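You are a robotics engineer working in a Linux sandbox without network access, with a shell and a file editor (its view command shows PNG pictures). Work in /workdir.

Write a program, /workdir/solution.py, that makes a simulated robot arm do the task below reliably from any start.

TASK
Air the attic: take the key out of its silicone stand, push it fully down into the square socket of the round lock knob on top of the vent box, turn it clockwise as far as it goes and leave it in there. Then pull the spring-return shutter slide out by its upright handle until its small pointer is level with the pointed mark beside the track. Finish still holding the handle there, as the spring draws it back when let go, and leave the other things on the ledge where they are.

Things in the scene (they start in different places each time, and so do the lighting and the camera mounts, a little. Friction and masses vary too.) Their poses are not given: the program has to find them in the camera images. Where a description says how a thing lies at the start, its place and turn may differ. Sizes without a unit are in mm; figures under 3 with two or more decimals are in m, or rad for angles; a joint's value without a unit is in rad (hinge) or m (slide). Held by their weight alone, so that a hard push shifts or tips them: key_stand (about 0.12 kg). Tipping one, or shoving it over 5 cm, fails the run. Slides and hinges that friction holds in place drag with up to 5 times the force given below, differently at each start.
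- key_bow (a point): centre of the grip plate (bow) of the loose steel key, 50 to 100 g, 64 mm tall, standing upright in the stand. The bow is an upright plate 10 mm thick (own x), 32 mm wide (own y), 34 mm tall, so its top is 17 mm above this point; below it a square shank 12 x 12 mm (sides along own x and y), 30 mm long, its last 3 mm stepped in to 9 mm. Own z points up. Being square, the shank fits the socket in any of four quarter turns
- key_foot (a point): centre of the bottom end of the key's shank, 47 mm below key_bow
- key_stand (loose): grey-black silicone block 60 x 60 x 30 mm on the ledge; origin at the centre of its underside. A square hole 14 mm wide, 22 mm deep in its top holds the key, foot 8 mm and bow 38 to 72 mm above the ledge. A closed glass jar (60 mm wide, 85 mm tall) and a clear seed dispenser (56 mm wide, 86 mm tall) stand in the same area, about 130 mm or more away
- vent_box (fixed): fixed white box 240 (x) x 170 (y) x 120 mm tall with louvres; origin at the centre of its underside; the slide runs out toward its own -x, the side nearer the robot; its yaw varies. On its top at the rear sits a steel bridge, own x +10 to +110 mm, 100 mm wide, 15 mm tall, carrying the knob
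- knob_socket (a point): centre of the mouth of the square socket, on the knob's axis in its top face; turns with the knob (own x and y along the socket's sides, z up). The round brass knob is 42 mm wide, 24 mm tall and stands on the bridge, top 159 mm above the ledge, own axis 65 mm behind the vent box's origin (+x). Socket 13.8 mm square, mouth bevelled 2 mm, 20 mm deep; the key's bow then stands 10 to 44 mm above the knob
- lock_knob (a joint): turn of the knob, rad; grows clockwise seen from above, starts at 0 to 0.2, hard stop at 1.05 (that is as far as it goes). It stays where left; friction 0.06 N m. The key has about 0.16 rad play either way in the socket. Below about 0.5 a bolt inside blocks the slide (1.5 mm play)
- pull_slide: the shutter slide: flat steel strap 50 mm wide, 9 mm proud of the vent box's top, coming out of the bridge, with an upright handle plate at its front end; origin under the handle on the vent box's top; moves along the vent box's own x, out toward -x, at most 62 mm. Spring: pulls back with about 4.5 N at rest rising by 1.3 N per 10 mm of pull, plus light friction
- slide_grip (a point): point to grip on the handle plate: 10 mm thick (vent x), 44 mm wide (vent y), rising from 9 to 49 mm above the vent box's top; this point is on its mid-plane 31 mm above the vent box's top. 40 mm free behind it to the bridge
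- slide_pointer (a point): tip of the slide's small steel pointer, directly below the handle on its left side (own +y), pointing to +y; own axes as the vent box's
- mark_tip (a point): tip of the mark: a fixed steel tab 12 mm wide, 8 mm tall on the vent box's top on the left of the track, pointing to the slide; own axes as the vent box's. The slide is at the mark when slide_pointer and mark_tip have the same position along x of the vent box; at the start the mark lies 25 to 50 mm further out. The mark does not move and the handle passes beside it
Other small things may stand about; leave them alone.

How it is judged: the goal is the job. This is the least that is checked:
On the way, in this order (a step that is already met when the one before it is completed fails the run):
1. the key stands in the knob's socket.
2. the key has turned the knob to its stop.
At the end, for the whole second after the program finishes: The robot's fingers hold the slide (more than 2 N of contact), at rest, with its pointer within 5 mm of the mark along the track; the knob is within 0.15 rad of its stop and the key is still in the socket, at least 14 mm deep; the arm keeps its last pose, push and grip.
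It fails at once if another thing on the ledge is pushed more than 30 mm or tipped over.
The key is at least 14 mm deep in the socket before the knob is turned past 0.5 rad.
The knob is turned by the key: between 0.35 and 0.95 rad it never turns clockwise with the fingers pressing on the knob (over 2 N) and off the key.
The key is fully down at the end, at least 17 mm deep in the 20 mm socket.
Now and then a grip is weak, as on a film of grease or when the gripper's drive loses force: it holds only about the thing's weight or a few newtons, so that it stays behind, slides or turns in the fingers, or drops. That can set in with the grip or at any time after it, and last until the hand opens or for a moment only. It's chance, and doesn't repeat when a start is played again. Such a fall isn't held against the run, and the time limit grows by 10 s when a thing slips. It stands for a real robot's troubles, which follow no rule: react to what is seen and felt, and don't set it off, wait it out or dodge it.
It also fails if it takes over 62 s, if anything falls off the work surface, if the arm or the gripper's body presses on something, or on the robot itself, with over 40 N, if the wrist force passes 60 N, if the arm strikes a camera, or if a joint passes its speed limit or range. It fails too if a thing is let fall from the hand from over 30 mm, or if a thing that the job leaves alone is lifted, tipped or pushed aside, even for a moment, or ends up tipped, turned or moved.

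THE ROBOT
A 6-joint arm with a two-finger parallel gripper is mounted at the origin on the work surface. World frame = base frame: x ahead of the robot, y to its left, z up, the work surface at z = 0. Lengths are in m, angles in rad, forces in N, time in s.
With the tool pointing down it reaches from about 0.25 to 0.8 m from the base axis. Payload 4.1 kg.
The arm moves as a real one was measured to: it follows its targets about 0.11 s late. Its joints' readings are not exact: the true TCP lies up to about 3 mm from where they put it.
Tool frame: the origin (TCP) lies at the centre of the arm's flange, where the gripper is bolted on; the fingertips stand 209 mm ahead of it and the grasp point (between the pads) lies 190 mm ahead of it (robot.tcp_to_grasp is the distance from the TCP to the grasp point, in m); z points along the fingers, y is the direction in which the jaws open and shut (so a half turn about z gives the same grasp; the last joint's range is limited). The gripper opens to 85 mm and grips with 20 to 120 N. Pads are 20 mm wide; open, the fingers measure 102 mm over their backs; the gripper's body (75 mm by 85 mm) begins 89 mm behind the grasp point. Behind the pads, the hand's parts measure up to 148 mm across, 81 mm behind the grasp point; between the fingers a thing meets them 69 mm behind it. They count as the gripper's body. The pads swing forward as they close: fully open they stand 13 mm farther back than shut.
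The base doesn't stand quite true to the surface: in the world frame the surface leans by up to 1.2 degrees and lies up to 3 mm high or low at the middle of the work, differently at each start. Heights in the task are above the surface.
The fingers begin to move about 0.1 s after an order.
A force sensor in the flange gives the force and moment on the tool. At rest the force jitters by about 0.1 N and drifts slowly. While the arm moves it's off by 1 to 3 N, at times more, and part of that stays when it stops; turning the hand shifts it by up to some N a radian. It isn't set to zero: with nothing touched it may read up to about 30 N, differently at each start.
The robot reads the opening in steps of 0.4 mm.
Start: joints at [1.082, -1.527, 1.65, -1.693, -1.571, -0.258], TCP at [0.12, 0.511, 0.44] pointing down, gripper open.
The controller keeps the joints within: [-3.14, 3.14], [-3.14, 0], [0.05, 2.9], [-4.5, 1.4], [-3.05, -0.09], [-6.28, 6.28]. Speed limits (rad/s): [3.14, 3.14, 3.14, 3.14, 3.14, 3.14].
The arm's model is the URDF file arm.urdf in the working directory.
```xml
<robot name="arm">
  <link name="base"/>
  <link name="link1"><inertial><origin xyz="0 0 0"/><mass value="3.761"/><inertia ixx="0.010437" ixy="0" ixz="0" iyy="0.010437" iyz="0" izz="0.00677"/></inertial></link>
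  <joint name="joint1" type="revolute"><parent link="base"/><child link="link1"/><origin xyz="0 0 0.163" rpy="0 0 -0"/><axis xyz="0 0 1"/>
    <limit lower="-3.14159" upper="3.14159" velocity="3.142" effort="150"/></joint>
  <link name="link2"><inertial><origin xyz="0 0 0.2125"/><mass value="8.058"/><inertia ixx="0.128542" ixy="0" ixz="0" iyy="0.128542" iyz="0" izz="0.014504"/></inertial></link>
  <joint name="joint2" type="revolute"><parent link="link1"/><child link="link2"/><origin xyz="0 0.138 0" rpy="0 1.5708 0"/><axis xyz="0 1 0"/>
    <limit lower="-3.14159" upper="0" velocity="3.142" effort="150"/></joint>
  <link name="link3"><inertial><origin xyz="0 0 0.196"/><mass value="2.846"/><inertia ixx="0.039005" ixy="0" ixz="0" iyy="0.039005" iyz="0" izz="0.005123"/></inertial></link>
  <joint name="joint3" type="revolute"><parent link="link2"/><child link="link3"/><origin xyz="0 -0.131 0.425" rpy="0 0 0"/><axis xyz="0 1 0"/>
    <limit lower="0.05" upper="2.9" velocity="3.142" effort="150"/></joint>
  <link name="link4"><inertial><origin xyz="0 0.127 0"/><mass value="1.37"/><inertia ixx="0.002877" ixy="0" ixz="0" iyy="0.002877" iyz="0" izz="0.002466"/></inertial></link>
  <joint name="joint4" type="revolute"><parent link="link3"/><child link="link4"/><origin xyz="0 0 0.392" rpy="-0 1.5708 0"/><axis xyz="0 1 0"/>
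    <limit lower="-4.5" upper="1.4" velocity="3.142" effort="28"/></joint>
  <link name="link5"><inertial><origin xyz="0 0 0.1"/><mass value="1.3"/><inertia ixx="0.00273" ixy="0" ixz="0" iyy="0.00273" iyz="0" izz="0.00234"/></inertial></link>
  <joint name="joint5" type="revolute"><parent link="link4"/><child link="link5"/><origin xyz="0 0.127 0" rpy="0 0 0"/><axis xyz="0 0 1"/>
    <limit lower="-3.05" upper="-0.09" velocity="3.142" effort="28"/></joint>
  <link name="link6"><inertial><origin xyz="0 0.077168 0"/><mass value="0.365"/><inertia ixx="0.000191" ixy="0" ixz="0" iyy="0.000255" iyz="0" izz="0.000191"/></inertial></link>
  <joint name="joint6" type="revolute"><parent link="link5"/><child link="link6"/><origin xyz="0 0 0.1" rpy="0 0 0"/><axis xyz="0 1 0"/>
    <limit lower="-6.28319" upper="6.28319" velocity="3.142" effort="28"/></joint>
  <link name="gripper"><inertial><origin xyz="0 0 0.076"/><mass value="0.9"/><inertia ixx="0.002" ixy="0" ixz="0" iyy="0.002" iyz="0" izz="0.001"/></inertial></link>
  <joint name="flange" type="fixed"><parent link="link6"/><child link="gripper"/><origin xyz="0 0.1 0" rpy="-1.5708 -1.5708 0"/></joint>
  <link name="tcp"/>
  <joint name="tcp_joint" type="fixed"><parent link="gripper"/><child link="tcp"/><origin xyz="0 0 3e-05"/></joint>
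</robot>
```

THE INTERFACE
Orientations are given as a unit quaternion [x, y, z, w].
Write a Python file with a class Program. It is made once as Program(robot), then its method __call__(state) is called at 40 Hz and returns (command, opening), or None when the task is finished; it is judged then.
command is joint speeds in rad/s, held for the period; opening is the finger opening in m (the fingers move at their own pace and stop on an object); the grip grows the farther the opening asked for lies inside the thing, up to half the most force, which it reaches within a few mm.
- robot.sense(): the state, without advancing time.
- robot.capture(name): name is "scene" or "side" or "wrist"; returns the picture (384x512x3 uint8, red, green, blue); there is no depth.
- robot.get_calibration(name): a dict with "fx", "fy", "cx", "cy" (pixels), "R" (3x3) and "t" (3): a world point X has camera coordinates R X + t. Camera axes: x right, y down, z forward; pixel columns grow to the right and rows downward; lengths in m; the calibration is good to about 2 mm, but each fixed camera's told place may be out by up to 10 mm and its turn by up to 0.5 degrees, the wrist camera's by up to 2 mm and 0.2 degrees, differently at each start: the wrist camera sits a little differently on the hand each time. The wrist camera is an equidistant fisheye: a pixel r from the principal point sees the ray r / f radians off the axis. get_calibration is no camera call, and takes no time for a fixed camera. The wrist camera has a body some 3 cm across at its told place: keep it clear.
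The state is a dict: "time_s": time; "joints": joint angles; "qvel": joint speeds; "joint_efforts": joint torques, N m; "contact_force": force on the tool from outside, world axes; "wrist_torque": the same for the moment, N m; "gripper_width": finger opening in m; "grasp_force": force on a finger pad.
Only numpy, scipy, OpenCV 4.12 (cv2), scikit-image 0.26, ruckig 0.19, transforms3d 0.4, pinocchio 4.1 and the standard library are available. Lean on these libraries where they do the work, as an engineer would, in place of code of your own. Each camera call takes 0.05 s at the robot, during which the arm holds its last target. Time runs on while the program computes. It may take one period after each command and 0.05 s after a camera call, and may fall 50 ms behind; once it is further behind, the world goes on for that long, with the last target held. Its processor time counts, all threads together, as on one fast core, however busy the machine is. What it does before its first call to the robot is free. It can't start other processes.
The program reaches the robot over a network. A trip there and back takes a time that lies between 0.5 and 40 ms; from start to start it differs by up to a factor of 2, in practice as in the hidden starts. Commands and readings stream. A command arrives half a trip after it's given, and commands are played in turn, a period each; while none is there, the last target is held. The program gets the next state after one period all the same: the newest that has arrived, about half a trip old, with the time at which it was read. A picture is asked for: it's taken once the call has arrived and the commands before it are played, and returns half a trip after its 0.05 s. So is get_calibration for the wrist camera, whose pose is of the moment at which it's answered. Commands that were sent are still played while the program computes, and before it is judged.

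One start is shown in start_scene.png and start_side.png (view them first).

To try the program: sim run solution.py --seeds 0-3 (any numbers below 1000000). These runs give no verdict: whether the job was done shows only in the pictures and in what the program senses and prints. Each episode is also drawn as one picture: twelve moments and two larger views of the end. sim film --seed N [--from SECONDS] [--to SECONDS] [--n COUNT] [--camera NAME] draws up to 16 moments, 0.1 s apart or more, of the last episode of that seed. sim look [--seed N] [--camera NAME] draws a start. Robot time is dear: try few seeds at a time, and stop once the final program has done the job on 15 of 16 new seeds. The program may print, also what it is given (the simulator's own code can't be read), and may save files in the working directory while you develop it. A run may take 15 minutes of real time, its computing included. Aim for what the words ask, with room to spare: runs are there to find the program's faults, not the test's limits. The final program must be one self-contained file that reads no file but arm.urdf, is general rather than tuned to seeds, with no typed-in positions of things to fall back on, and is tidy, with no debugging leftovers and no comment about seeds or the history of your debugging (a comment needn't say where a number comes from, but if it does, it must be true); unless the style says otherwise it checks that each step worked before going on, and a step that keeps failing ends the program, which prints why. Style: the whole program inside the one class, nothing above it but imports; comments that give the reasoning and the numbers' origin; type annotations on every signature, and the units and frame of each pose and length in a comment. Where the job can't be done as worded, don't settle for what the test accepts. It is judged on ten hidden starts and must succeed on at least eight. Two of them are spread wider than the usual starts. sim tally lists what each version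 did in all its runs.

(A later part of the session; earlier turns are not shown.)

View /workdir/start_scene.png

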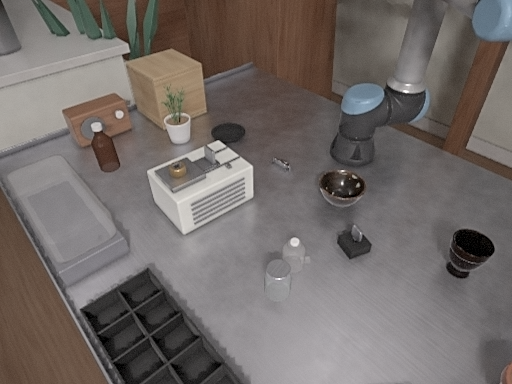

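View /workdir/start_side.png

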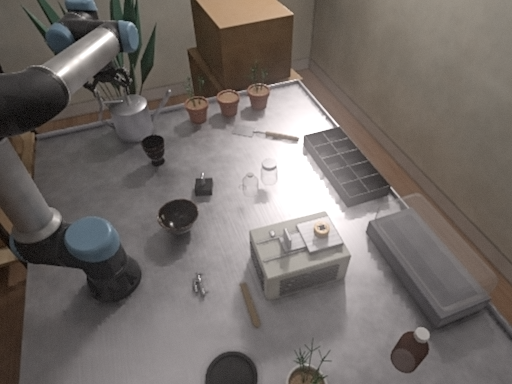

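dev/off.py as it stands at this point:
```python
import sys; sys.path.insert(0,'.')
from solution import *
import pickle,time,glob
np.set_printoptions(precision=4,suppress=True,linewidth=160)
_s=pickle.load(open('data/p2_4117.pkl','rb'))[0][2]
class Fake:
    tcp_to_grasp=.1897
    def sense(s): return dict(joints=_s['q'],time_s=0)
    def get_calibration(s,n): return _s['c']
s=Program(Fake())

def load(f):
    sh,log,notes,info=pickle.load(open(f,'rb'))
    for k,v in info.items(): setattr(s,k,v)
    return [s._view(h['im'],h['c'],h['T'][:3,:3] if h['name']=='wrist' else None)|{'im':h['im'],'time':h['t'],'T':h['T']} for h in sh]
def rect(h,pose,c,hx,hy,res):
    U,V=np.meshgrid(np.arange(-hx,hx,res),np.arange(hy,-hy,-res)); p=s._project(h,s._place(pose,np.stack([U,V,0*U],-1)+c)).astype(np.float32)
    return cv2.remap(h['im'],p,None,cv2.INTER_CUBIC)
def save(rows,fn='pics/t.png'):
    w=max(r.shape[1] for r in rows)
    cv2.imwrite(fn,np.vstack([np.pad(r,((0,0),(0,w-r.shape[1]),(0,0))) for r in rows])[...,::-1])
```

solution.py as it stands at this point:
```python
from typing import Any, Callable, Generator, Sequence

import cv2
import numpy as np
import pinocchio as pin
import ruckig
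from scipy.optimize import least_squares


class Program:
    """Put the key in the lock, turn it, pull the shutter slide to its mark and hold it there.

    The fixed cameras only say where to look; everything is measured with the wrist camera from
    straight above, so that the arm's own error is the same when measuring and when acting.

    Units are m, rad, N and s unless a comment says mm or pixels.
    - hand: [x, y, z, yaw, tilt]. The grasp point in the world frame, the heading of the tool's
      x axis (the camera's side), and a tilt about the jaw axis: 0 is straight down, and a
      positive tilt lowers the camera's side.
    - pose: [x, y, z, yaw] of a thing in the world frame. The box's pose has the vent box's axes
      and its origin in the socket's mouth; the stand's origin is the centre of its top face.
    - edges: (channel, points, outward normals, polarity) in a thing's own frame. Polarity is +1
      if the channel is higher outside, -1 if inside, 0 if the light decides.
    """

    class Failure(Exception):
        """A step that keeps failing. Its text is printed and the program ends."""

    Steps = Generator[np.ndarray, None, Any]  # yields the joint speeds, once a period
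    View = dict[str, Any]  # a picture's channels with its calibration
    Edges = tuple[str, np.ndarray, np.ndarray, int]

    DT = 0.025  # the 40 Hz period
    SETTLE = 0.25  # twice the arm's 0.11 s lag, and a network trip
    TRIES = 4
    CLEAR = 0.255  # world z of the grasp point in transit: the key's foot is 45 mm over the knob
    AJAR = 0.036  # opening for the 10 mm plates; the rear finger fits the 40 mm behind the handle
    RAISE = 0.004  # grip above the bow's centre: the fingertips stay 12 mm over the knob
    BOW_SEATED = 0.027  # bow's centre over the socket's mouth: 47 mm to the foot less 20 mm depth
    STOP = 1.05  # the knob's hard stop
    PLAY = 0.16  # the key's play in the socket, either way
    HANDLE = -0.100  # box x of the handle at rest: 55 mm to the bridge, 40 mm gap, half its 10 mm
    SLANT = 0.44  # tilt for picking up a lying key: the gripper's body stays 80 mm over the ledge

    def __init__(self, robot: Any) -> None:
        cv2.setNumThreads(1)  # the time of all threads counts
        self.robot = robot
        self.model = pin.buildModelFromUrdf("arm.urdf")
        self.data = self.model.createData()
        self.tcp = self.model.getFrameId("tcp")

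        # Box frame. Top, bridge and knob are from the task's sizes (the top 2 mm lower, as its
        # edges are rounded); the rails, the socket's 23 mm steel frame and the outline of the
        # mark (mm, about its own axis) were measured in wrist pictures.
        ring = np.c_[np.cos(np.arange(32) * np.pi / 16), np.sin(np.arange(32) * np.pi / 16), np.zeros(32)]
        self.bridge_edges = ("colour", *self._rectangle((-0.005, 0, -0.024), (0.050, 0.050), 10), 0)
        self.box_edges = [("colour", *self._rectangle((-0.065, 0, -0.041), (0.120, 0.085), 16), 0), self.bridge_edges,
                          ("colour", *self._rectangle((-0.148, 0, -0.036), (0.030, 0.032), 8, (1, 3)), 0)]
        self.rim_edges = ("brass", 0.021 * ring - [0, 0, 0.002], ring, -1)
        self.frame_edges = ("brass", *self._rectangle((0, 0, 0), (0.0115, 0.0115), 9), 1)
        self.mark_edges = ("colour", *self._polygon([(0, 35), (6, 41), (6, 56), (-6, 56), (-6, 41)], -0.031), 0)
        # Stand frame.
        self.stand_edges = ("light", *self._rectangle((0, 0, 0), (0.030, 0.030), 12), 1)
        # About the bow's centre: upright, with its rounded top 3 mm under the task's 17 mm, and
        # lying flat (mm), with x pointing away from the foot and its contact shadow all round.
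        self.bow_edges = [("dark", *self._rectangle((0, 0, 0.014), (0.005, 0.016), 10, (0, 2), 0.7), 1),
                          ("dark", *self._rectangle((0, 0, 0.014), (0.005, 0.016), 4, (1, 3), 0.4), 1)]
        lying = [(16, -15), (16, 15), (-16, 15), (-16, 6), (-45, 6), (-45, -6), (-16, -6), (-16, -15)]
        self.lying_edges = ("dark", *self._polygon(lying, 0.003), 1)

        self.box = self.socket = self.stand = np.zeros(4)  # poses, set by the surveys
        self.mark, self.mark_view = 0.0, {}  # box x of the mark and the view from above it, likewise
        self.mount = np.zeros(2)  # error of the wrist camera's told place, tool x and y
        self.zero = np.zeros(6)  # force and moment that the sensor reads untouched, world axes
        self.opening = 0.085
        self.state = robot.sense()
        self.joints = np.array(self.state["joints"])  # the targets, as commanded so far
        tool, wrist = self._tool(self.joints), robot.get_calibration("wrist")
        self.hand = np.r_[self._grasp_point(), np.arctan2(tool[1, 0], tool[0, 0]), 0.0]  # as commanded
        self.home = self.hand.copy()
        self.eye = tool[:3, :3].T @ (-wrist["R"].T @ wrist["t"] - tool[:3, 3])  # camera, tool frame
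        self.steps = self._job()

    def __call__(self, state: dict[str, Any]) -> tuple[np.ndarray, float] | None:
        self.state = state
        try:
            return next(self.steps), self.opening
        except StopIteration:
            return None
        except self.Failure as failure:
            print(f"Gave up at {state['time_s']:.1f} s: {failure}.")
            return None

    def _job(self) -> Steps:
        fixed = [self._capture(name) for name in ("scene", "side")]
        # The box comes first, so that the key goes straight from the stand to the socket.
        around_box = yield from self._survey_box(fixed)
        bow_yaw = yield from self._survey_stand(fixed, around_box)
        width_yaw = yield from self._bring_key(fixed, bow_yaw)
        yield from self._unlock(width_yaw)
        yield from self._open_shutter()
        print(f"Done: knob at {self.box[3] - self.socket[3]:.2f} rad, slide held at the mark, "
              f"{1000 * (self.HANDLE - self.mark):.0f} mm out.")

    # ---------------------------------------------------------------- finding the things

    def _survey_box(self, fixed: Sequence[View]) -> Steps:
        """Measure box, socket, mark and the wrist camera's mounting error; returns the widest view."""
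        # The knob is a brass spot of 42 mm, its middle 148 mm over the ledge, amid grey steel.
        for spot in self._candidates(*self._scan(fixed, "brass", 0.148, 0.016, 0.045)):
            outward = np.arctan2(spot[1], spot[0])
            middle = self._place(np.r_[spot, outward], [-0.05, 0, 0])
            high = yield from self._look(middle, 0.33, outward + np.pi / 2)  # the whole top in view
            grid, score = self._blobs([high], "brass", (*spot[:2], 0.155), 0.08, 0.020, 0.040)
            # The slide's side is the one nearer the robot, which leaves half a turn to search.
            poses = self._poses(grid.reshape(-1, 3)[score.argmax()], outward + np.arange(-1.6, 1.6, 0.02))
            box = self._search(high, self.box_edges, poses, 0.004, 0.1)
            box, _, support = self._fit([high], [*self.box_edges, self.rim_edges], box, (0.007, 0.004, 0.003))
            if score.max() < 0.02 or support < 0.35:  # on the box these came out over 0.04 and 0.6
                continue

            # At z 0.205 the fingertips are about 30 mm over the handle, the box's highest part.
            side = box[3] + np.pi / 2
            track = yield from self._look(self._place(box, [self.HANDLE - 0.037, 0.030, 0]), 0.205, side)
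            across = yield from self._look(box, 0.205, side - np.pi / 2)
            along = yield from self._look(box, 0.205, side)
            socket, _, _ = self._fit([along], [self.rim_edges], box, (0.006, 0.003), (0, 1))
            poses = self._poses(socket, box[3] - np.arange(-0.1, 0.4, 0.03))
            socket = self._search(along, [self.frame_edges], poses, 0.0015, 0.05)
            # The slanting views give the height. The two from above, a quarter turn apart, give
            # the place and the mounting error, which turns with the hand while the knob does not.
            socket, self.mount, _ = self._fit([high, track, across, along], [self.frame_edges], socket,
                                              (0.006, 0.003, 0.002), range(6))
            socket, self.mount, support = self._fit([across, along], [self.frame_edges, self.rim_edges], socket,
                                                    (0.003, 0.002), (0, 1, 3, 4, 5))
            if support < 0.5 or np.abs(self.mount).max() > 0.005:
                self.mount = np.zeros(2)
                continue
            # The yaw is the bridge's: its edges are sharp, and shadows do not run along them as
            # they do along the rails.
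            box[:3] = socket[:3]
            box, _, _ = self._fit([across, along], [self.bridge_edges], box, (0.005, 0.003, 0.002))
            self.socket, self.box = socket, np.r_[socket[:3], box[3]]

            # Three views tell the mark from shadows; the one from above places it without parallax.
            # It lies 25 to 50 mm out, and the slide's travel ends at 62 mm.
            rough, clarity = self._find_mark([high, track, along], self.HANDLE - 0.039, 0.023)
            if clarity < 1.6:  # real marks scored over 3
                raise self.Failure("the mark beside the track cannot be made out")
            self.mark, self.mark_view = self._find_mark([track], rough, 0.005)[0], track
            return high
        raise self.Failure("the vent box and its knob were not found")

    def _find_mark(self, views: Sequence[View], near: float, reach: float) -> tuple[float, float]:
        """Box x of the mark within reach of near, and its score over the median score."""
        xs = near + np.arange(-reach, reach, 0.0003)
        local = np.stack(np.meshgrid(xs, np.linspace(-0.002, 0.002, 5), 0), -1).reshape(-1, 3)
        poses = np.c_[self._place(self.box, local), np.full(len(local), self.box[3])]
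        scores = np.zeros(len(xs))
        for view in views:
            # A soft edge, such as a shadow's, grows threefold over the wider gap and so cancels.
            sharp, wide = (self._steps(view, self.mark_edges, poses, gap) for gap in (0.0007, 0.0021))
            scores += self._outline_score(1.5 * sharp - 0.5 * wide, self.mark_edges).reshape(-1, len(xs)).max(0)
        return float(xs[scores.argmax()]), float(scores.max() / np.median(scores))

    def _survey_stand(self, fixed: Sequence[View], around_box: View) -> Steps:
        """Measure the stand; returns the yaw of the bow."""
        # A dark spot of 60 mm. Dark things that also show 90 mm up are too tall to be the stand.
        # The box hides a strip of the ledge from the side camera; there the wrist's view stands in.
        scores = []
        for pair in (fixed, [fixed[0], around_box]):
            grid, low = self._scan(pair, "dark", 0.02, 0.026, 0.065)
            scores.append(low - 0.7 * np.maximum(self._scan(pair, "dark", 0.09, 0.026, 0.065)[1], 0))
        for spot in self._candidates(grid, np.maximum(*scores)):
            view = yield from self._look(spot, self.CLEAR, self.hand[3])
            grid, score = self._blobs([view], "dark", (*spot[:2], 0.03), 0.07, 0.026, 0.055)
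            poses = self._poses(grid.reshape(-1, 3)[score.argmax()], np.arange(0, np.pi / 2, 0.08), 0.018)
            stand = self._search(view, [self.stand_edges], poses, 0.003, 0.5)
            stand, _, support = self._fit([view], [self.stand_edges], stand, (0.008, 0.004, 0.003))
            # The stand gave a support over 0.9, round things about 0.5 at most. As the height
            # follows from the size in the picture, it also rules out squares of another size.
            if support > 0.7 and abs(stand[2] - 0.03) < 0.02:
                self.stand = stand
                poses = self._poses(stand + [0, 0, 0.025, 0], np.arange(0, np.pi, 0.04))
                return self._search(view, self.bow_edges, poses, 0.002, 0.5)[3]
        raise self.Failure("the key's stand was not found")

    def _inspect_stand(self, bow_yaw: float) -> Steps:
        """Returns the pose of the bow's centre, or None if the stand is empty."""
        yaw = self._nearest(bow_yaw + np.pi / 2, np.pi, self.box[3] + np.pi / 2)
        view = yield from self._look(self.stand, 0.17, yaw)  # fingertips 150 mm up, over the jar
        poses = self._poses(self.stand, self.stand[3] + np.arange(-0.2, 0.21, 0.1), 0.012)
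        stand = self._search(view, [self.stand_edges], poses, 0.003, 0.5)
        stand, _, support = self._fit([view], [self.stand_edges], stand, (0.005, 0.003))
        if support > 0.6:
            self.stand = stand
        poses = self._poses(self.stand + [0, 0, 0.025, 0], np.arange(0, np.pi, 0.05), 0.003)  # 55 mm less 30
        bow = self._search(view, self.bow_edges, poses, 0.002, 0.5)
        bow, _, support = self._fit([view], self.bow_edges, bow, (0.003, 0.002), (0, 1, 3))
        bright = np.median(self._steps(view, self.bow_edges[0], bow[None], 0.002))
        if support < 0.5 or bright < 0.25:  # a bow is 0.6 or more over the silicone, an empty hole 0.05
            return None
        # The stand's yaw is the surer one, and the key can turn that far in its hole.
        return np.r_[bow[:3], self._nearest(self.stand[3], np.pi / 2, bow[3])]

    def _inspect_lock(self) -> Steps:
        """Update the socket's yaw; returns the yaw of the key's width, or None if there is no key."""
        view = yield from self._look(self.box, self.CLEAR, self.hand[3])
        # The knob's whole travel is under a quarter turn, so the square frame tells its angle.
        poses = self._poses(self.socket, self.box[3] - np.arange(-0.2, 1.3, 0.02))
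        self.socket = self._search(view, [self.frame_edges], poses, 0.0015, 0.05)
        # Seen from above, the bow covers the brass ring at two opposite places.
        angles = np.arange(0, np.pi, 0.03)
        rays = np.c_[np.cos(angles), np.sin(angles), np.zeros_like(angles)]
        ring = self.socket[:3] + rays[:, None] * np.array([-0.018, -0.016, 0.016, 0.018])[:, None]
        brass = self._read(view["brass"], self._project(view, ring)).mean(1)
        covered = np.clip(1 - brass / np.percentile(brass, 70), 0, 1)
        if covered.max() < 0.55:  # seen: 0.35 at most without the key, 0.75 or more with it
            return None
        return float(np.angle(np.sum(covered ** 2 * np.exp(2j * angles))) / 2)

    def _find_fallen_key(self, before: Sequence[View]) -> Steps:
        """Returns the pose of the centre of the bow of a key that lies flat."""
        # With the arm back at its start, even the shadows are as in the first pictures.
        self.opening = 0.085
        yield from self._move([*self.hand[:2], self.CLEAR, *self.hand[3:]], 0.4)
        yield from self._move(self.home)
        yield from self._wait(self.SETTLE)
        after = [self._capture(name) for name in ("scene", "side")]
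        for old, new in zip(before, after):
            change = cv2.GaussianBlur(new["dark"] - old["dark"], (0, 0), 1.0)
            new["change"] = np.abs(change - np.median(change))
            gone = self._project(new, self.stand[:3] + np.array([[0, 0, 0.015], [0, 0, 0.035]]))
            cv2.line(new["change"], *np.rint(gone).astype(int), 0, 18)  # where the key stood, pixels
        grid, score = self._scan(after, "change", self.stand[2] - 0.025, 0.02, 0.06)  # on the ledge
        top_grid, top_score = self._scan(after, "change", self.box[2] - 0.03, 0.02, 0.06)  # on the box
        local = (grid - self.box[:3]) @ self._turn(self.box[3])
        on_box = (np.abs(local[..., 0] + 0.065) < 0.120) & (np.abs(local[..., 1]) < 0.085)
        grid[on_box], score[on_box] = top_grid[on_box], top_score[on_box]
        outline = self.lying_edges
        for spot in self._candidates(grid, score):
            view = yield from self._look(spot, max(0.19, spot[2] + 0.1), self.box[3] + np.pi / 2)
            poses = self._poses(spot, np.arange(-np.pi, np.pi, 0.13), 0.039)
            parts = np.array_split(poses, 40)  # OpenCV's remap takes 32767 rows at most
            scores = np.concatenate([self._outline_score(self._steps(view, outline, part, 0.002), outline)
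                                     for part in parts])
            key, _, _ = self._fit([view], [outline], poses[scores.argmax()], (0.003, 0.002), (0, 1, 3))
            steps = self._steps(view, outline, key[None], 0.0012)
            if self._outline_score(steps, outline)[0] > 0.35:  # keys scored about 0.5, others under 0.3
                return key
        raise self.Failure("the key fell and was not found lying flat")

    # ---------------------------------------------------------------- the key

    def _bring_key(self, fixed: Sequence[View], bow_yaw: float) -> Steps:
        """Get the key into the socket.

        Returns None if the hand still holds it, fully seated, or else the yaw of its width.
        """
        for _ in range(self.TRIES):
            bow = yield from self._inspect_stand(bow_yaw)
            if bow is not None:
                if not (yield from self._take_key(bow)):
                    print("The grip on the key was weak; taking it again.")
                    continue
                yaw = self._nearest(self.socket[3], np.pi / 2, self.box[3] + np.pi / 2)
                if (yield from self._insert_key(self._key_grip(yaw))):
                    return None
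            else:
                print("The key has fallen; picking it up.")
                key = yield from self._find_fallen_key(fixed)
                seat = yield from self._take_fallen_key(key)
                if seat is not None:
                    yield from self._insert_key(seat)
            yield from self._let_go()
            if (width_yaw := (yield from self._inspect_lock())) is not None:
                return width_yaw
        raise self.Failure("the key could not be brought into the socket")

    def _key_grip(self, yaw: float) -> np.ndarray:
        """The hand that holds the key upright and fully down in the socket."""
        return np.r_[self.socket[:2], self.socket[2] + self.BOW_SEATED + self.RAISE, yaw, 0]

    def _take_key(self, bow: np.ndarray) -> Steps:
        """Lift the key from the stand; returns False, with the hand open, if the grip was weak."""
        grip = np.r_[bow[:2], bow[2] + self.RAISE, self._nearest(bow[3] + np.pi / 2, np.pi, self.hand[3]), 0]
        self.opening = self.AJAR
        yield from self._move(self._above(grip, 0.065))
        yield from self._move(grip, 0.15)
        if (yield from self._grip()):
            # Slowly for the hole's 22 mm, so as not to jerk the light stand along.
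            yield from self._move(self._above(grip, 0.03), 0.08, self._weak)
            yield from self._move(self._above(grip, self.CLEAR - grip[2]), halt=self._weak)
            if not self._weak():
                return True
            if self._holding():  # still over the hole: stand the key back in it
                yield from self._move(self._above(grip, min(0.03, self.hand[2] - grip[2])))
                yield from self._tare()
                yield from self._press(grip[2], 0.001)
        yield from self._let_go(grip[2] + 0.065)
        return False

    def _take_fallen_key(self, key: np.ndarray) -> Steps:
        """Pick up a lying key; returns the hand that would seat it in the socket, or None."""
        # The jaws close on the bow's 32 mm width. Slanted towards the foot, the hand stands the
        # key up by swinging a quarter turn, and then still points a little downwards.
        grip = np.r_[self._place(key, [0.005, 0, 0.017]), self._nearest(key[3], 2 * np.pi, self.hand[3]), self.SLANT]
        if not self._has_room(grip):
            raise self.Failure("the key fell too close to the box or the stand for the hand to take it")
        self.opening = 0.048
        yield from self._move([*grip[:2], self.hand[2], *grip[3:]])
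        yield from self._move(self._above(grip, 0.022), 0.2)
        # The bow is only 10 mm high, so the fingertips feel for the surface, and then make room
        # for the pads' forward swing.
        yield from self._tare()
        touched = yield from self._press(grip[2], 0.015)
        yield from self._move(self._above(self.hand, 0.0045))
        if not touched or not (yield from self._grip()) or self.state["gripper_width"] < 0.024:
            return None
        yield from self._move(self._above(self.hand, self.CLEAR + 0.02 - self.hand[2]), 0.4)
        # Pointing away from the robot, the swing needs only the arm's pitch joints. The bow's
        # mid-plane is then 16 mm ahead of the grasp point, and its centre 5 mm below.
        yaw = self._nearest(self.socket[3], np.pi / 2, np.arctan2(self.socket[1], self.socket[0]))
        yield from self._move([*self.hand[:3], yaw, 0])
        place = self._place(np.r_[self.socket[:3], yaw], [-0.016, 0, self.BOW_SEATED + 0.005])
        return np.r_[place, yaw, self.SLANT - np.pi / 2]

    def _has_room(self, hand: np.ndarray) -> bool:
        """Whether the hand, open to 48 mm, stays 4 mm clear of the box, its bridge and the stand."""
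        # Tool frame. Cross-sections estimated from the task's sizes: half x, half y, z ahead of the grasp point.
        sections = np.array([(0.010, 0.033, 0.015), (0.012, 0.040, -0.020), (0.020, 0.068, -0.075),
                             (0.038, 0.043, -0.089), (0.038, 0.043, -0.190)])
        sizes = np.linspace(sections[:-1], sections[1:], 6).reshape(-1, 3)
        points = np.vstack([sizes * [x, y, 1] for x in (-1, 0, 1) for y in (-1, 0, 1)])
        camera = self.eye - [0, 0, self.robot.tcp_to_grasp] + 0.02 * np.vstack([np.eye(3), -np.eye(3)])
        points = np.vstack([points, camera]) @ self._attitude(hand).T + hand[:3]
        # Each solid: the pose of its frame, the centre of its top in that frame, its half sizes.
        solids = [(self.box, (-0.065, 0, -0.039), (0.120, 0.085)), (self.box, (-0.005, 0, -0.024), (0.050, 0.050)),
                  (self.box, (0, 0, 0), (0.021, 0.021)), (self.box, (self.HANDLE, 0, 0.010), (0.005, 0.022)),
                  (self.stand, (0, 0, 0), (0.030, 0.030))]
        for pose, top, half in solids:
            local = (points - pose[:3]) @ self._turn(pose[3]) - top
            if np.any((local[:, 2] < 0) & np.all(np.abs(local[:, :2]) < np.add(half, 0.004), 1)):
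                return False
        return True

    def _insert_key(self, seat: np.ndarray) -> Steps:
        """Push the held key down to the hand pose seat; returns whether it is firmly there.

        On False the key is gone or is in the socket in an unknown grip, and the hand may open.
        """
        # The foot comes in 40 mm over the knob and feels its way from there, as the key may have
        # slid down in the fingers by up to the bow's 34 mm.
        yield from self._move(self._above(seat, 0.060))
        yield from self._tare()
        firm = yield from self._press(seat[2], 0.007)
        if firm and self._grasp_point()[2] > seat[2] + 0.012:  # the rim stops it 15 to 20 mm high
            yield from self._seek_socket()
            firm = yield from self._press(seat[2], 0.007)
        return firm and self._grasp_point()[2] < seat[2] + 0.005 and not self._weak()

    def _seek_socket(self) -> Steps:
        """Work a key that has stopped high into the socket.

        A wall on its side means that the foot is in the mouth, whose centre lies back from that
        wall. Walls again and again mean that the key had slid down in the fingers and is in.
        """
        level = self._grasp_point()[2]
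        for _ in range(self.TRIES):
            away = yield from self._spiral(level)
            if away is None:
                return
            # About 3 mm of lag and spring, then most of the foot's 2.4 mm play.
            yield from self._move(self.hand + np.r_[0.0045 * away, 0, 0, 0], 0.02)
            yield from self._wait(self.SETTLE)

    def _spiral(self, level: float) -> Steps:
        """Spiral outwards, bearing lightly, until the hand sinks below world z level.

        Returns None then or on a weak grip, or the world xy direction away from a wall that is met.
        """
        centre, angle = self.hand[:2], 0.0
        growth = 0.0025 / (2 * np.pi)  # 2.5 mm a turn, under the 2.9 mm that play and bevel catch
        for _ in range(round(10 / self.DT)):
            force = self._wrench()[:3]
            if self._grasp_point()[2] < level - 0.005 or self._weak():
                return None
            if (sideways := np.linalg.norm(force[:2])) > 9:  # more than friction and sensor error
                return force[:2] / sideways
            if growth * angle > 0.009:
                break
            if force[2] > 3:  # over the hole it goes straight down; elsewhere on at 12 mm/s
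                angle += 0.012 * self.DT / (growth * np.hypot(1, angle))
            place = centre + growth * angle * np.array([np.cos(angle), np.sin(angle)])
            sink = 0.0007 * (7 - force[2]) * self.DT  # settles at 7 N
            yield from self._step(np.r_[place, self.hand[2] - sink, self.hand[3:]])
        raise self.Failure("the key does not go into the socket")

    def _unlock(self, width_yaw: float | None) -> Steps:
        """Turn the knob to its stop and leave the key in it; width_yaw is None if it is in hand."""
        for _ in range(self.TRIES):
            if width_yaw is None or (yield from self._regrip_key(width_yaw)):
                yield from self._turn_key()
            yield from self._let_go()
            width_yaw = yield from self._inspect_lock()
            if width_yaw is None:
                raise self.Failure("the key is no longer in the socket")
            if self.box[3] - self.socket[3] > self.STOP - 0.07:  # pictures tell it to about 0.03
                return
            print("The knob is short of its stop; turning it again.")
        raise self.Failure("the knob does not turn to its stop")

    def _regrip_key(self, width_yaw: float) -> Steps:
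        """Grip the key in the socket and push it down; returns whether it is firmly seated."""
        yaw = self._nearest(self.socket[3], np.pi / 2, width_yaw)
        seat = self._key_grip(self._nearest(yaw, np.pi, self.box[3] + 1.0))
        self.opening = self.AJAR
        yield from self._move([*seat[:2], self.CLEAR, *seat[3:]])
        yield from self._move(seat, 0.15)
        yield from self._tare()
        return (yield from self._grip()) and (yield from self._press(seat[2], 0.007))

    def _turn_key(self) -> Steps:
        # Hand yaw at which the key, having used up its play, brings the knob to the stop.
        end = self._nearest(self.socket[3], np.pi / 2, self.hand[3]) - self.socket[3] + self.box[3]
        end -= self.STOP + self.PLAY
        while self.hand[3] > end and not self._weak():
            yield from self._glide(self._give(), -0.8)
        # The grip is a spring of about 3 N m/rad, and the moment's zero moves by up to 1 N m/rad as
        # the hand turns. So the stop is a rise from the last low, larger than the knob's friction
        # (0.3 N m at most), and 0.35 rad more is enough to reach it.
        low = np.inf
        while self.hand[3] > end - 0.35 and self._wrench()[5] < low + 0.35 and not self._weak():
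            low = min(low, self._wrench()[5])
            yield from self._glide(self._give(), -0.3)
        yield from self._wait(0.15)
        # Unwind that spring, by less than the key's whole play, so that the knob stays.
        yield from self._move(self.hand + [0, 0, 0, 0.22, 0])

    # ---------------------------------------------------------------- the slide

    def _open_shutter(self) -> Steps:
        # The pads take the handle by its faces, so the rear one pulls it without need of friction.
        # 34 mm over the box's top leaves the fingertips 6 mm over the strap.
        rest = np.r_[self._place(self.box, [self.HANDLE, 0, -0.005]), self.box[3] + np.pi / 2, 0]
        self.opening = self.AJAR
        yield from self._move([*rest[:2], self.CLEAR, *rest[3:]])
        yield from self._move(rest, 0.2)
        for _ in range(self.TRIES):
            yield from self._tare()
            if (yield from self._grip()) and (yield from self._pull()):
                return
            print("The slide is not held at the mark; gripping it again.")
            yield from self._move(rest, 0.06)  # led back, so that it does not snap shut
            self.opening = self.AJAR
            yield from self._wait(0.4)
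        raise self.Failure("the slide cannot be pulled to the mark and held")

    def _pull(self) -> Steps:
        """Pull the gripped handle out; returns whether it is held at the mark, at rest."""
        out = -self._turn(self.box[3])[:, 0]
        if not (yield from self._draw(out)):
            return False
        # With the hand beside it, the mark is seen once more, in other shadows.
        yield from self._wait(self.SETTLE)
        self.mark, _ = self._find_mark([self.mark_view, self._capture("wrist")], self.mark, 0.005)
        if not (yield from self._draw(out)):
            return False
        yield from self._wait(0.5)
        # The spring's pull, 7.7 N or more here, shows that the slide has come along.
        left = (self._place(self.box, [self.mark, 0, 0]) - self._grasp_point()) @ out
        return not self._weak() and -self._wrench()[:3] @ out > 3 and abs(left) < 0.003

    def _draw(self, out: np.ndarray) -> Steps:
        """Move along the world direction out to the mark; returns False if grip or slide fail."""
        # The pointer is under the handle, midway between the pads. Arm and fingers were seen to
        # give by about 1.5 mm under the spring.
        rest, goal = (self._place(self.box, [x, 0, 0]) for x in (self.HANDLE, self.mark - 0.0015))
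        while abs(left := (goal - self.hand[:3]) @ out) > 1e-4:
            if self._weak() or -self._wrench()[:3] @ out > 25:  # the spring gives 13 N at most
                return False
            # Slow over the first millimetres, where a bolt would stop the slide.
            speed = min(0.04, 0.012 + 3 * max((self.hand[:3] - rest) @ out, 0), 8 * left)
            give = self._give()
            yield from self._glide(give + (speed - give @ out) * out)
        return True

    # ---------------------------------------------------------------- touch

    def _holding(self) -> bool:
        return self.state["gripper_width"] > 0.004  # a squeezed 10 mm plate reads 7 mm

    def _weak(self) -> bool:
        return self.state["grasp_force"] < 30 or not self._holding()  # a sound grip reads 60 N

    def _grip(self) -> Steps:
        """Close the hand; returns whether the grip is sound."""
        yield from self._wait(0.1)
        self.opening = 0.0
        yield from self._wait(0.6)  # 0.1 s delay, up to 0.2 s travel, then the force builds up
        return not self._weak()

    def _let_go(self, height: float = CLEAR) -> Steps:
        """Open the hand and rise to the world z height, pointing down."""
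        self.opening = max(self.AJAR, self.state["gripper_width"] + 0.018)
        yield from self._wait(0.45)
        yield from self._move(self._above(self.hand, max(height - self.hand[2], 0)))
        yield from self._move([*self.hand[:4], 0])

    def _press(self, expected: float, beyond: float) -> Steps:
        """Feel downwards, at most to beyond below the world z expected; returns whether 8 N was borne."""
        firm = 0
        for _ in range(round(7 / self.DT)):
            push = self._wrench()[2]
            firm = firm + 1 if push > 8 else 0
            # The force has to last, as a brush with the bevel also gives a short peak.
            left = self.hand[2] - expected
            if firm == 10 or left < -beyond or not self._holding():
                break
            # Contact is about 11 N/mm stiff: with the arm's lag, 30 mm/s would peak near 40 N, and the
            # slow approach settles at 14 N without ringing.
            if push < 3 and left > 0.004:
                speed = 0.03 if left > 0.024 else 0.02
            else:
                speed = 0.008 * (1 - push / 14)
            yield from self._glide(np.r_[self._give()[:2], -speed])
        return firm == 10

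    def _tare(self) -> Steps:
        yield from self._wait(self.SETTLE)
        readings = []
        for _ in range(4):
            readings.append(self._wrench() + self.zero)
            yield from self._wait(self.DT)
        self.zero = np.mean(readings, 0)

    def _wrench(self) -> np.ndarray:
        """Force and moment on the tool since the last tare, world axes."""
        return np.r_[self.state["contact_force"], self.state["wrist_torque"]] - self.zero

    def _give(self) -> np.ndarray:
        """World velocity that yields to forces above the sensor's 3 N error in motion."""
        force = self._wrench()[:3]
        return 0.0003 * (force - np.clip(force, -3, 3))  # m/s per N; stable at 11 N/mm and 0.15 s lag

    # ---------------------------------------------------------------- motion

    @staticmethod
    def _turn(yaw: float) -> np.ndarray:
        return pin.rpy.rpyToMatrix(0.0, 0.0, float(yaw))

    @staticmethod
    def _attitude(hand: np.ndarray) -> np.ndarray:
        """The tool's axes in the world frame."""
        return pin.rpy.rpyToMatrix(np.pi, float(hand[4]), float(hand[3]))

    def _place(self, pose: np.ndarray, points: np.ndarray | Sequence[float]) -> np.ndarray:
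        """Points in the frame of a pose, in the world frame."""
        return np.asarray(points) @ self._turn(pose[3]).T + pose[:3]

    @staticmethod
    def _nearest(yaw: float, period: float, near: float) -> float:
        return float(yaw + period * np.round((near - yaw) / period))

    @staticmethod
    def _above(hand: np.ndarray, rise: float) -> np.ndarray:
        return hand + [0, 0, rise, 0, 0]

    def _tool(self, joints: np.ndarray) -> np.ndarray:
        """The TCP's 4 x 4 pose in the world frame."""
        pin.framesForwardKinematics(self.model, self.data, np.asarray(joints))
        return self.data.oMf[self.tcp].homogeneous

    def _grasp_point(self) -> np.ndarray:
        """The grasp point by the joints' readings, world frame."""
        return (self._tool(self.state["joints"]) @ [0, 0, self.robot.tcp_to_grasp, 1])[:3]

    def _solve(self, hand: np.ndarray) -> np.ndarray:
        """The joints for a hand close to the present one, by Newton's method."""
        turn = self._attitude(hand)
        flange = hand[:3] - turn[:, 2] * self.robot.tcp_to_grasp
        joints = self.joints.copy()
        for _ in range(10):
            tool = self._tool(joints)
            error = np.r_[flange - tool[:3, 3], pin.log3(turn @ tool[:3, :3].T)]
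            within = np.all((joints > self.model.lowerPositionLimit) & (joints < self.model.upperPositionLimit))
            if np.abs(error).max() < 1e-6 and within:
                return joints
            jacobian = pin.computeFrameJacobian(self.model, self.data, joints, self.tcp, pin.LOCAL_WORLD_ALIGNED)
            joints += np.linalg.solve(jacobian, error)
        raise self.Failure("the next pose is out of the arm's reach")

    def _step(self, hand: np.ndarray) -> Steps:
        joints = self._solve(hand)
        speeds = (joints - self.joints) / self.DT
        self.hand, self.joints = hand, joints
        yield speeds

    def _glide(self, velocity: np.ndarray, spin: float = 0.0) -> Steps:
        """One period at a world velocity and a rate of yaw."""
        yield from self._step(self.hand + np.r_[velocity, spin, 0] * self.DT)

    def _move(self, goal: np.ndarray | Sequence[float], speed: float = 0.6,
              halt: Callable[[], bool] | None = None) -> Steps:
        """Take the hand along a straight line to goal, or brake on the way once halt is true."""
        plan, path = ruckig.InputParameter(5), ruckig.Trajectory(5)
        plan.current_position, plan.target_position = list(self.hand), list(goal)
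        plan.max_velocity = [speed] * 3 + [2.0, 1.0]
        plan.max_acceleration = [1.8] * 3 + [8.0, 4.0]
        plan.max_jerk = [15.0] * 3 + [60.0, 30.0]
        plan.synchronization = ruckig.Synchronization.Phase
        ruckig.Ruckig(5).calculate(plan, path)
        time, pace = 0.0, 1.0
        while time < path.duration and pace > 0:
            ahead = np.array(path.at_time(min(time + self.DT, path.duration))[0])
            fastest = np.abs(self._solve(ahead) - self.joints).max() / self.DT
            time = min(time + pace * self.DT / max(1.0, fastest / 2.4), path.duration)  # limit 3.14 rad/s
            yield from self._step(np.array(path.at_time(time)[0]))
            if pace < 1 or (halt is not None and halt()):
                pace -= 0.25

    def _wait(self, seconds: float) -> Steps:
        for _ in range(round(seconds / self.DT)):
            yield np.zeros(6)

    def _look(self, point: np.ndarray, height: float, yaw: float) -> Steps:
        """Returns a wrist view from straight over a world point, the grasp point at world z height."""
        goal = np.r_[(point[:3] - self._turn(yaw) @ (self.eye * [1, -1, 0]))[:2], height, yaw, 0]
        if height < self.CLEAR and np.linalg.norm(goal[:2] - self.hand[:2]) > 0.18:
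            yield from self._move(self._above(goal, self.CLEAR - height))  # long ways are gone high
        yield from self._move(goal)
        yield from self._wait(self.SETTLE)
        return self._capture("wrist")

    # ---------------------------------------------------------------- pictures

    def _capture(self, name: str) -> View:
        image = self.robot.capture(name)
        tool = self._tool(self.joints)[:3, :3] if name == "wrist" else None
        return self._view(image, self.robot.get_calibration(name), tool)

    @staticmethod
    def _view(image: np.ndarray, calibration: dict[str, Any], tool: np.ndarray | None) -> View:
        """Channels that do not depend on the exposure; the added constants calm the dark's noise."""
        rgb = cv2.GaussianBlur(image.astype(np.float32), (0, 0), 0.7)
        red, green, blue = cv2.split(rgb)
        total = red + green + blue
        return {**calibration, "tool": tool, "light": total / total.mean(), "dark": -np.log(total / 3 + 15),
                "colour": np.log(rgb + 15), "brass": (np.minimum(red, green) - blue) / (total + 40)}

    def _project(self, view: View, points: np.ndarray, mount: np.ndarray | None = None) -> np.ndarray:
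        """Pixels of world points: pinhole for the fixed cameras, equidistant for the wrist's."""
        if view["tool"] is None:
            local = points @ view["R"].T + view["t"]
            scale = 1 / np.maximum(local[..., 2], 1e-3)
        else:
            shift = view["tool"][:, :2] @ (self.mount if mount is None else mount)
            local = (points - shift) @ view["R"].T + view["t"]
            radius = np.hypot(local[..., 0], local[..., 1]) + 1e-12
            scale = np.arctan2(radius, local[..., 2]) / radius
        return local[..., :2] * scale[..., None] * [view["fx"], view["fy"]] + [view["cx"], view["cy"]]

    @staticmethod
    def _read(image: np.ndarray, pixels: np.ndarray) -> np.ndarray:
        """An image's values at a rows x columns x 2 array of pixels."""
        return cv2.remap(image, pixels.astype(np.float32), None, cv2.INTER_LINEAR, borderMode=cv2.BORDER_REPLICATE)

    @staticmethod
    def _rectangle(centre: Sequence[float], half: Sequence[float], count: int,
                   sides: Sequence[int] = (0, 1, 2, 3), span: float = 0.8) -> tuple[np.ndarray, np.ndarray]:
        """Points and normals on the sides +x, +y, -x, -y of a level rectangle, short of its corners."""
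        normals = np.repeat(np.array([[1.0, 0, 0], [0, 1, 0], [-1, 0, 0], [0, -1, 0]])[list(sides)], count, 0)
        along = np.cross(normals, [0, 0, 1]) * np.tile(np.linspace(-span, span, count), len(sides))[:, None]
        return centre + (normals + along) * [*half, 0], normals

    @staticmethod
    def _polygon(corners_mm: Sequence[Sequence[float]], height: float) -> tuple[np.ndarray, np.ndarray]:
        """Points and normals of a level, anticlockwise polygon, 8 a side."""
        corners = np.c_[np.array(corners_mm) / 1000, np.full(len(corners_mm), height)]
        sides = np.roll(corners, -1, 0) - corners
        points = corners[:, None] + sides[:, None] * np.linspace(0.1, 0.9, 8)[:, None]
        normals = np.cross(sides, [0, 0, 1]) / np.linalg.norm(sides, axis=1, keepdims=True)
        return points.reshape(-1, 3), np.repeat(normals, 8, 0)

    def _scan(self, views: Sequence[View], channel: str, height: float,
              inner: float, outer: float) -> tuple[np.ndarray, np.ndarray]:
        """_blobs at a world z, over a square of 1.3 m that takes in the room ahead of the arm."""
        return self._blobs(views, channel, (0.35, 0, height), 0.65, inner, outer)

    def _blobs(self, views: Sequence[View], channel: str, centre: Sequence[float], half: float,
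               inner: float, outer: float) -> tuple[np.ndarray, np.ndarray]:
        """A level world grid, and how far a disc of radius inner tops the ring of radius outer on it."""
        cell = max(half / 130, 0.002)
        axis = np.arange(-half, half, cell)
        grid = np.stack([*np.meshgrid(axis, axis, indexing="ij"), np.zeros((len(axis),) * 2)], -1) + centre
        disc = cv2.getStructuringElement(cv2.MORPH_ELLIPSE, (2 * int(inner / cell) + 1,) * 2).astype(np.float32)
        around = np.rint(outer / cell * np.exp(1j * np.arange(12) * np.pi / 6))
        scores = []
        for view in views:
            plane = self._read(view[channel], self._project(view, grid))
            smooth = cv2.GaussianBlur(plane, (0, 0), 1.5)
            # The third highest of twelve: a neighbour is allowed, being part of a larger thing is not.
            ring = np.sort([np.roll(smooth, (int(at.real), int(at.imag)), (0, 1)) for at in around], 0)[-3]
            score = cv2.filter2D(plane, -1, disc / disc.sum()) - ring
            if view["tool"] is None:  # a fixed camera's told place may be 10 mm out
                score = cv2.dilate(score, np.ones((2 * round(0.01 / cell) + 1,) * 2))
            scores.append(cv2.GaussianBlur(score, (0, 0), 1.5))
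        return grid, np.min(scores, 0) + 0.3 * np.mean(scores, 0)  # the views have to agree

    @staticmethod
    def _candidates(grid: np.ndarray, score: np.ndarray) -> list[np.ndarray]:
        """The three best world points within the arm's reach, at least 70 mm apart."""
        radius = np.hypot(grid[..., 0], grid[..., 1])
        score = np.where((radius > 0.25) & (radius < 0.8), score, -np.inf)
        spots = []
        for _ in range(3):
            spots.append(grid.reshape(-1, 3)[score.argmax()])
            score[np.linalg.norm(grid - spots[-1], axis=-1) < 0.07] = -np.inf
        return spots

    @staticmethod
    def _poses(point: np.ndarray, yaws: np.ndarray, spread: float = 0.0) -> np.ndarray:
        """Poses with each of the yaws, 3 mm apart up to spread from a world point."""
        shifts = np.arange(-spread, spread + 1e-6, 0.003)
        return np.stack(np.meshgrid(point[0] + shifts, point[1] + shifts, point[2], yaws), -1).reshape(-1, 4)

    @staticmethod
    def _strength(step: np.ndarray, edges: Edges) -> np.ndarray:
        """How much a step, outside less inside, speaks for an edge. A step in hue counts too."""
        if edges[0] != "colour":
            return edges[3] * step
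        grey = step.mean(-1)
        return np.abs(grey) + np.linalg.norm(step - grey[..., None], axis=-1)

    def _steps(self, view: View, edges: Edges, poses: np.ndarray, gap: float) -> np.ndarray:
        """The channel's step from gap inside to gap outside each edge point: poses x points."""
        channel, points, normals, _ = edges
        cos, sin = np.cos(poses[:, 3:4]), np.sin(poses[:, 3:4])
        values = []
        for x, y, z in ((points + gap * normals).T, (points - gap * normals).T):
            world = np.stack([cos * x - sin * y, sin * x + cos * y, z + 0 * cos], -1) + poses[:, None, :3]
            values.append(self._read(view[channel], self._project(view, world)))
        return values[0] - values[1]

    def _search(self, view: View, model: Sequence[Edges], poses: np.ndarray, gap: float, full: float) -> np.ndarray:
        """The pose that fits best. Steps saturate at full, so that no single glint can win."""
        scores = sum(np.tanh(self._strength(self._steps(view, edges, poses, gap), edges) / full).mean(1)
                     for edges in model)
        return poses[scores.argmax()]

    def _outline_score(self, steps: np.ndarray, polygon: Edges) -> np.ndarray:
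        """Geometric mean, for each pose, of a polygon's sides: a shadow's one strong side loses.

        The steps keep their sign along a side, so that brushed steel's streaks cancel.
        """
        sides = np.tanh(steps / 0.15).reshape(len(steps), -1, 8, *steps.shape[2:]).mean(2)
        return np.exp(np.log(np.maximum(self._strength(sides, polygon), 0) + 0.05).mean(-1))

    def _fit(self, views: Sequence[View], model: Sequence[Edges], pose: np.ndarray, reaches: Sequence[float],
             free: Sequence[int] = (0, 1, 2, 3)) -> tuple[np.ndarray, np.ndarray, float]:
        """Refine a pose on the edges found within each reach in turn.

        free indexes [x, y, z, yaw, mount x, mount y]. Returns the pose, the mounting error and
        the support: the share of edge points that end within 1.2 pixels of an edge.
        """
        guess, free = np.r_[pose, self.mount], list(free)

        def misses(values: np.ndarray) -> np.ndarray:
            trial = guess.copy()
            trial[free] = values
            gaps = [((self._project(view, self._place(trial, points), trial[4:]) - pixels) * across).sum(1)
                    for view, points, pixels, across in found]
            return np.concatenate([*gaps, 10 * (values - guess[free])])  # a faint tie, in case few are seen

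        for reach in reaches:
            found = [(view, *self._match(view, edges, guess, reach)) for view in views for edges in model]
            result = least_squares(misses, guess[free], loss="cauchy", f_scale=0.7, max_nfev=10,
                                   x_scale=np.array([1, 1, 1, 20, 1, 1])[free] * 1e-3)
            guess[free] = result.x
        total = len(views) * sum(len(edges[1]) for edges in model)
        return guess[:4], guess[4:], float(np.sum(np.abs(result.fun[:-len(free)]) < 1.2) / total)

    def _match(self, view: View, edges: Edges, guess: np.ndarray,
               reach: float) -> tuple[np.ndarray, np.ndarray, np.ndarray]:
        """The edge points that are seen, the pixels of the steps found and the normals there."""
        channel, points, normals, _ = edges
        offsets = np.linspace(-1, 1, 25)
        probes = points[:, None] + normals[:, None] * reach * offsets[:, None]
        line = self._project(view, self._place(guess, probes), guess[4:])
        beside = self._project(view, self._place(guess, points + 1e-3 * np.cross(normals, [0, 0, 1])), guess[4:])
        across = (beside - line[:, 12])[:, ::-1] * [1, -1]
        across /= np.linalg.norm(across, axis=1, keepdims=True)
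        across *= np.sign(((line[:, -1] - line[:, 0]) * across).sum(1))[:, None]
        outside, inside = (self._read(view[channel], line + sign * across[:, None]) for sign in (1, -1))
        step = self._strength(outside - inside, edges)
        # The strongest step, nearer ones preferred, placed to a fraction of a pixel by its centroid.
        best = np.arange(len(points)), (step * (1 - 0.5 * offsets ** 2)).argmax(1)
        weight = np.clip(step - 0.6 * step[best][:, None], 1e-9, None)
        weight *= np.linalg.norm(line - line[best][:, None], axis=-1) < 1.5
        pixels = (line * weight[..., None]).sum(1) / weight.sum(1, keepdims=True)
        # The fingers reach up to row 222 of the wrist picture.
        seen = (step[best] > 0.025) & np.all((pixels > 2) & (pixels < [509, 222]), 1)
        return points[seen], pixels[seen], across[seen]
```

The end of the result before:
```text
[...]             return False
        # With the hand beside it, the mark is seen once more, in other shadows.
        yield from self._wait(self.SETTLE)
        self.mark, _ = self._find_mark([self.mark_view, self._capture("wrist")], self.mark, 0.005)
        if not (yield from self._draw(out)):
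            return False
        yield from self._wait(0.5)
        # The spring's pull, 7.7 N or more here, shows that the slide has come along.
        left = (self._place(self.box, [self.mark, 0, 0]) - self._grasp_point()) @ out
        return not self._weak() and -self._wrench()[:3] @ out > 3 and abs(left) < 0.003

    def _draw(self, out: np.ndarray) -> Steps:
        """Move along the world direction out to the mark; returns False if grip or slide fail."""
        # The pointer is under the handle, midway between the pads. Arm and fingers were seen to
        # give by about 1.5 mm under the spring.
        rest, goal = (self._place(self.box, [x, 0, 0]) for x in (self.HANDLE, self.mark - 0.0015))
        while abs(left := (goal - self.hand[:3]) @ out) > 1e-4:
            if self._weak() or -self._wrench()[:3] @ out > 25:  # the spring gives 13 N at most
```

```bash
cd /workdir; cat > dev/t13.py <<'E'
from off import *
A={0:[],1:[]}
for f in sorted(glob.glob('data/[rs]_*')):
    notes=pickle.load(open(f,'rb'))[2]; V=load(f)
    if s.socket is None: continue
    L=[(V[5],0)]+[([v for v in V if abs(v['time']-t)<.01][0],int(a[0]=='knob' or a[1] is not None)) for t,a in notes if a[0] in('lock','knob')]
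    for v,k in L:
        ang=np.arange(0,np.pi,.03); rays=np.c_[np.cos(ang),np.sin(ang),0*ang]
        rd=lambda r: s._read(v['brass'],s._project(v,s.socket[:3]+rays[:,None]*np.array(r)[:,None]))
        b=rd([-.018,-.016,.016,.018]).mean(1); base=np.median(rd([-.032,.032])); lvl=np.percentile(b,70)
        A[k].append([(1-b/lvl).max(),((lvl-b)/(lvl-base)).max(),lvl,base])
for k in A: print(k,len(A[k]),np.min(A[k],0),np.max(A[k],0))
E
python3 dev/t13.py
```

```text
0 35 [ 0.23    0.2192  0.0724 -0.0131] [ 0.3526  0.3305  0.0856 -0.0008]
1 24 [ 0.752   0.7394  0.0602 -0.0129] [ 1.0216  0.8766  0.0832 -0.0009]
```

```bash
cd /workdir; python3 - <<'E'
s=open('solution.py').read()
def rep(a,b):
    global s
    assert s.count(a)==1,(a,s.count(a)); s=s.replace(a,b)
def between(a,b,new):
    global s
    i=s.index(a); j=s.index(b,i); s=s[:i]+new+s[j:]
between("        ring = self.socket[:3] + rays","            return None\n        return float(np.angle",'''        radii = np.array([-0.018, -0.016, 0.016, 0.018, -0.032, 0.032])  # the last two fall on the steel bridge
        values = self._read(view["brass"], self._project(view, self.socket[:3] + rays[:, None] * radii[:, None]))
        brass = values[:, :4].mean(1) - np.median(values[:, 4:])
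        covered = np.clip(1 - brass / np.percentile(brass, 70), 0, 1)
        if covered.max() < 0.53:  # seen: under 0.35 without the key, over 0.7 with it
''')
rep("min(0.03, self.hand[2] - grip[2])","min(0.045, self.hand[2] - grip[2])")
rep("self._move([*grip[:2], self.hand[2], *grip[3:]])","self._move([*grip[:2], self.CLEAR, *grip[3:]])")
rep("""        # Tool frame. Cross-sections estimated from the task's sizes: half x, half y, z ahead of the grasp point.
""","""        # Cross-sections estimated from the task's sizes, tool axes: half x, half y, z from the grasp point.
""")
rep('''stays 4 mm clear of the box, its bridge and the stand."""''','''stays 4 mm clear of box, bridge, knob, handle and stand."""''')
rep('''            if not self._weak():
                return True
            if self._holding():  # still over the hole: stand the key back in it
''','''            if not self._weak():
                return True
            if self._holding():  # still over the hole: stand the key back in it, feeling the last 45 mm
''')
rep('''        # Box frame. Top,''','''        # Box frame. Top,''')
rep('''    - edges: (channel, points, outward normals, polarity) in a thing's own frame. Polarity is +1
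      if the channel is higher outside, -1 if inside, 0 if the light decides.
''','''    - edges: (channel, points, outward normals, polarity) in a thing's own frame. Polarity is +1
      if the channel is higher outside, -1 if inside, 0 if the light decides.
    - Gaps, reaches, radii and spreads in the picture searches are lengths on the thing itself.
''')
open('solution.py','w').write(s)
E
awk 'length>120{print FILENAME": "FNR}' solution.py; sim run solution.py --seeds 100-107 | sed 's/(forces smoothed.*limit)//' | grep -v printed:
```

```text
seed 100: ran (26.86 s, 0.14 s of it while the program computed)
  peaks : {'wrist_N': 13.47, 'joint_speed': 0.66}
    Done: knob at 1.06 rad, slide held at the mark, 26 mm out.
seed 101: ran (26.94 s, 0.17 s of it while the program computed)
  peaks : {'wrist_N': 12.57, 'joint_speed': 0.66}
    Done: knob at 1.04 rad, slide held at the mark, 42 mm out.
seed 102: ran (27.43 s, 0.12 s of it while the program computed)
  peaks : {'wrist_N': 13.34, 'joint_speed': 0.66}
    Done: knob at 1.04 rad, slide held at the mark, 31 mm out.
seed 103: ran (28.62 s, 0.21 s of it while the program computed)
  peaks : {'wrist_N': 12.23, 'joint_speed': 0.66}
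    Done: knob at 1.06 rad, slide held at the mark, 34 mm out.
seed 104: ran (33.37 s, 0.13 s of it while the program computed)
  peaks : {'wrist_N': 11.96, 'joint_speed': 0.66}
    The grip on the key was weak; taking it again.
    Done: knob at 1.06 rad, slide held at the mark, 34 mm out.
seed 105: ran (26.88 s, 0.15 s of it while the program computed)
  peaks : {'wrist_N': 12.49, 'joint_speed': 0.67}
    Done: knob at 1.04 rad, slide held at the mark, 26 mm out.
seed 106: ran (26.6 s, 0.17 s of it while the program computed)
  peaks : {'wrist_N': 13.22, 'joint_speed': 0.67}
    Done: knob at 1.08 rad, slide held at the mark, 28 mm out.
seed 107: ran (27.73 s, 0.21 s of it while the program computed)
  peaks : {'wrist_N': 13.72, 'joint_speed': 0.67}
    Done: knob at 1.06 rad, slide held at the mark, 37 mm out.
seed 100 drawn, picture: /workdir/pics/film_52_100.png
seed 101 drawn, picture: /workdir/pics/film_52_101.png
seed 102 drawn, picture: /workdir/pics/film_52_102.png
seed 103 drawn, picture: /workdir/pics/film_52_103.png
seed 104 drawn, picture: /workdir/pics/film_52_104.png
seed 105 drawn, picture: /workdir/pics/film_52_105.png
seed 106 drawn, picture: /workdir/pics/film_52_106.png
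seed 107 drawn, picture: /workdir/pics/film_52_107.png
8 run
```

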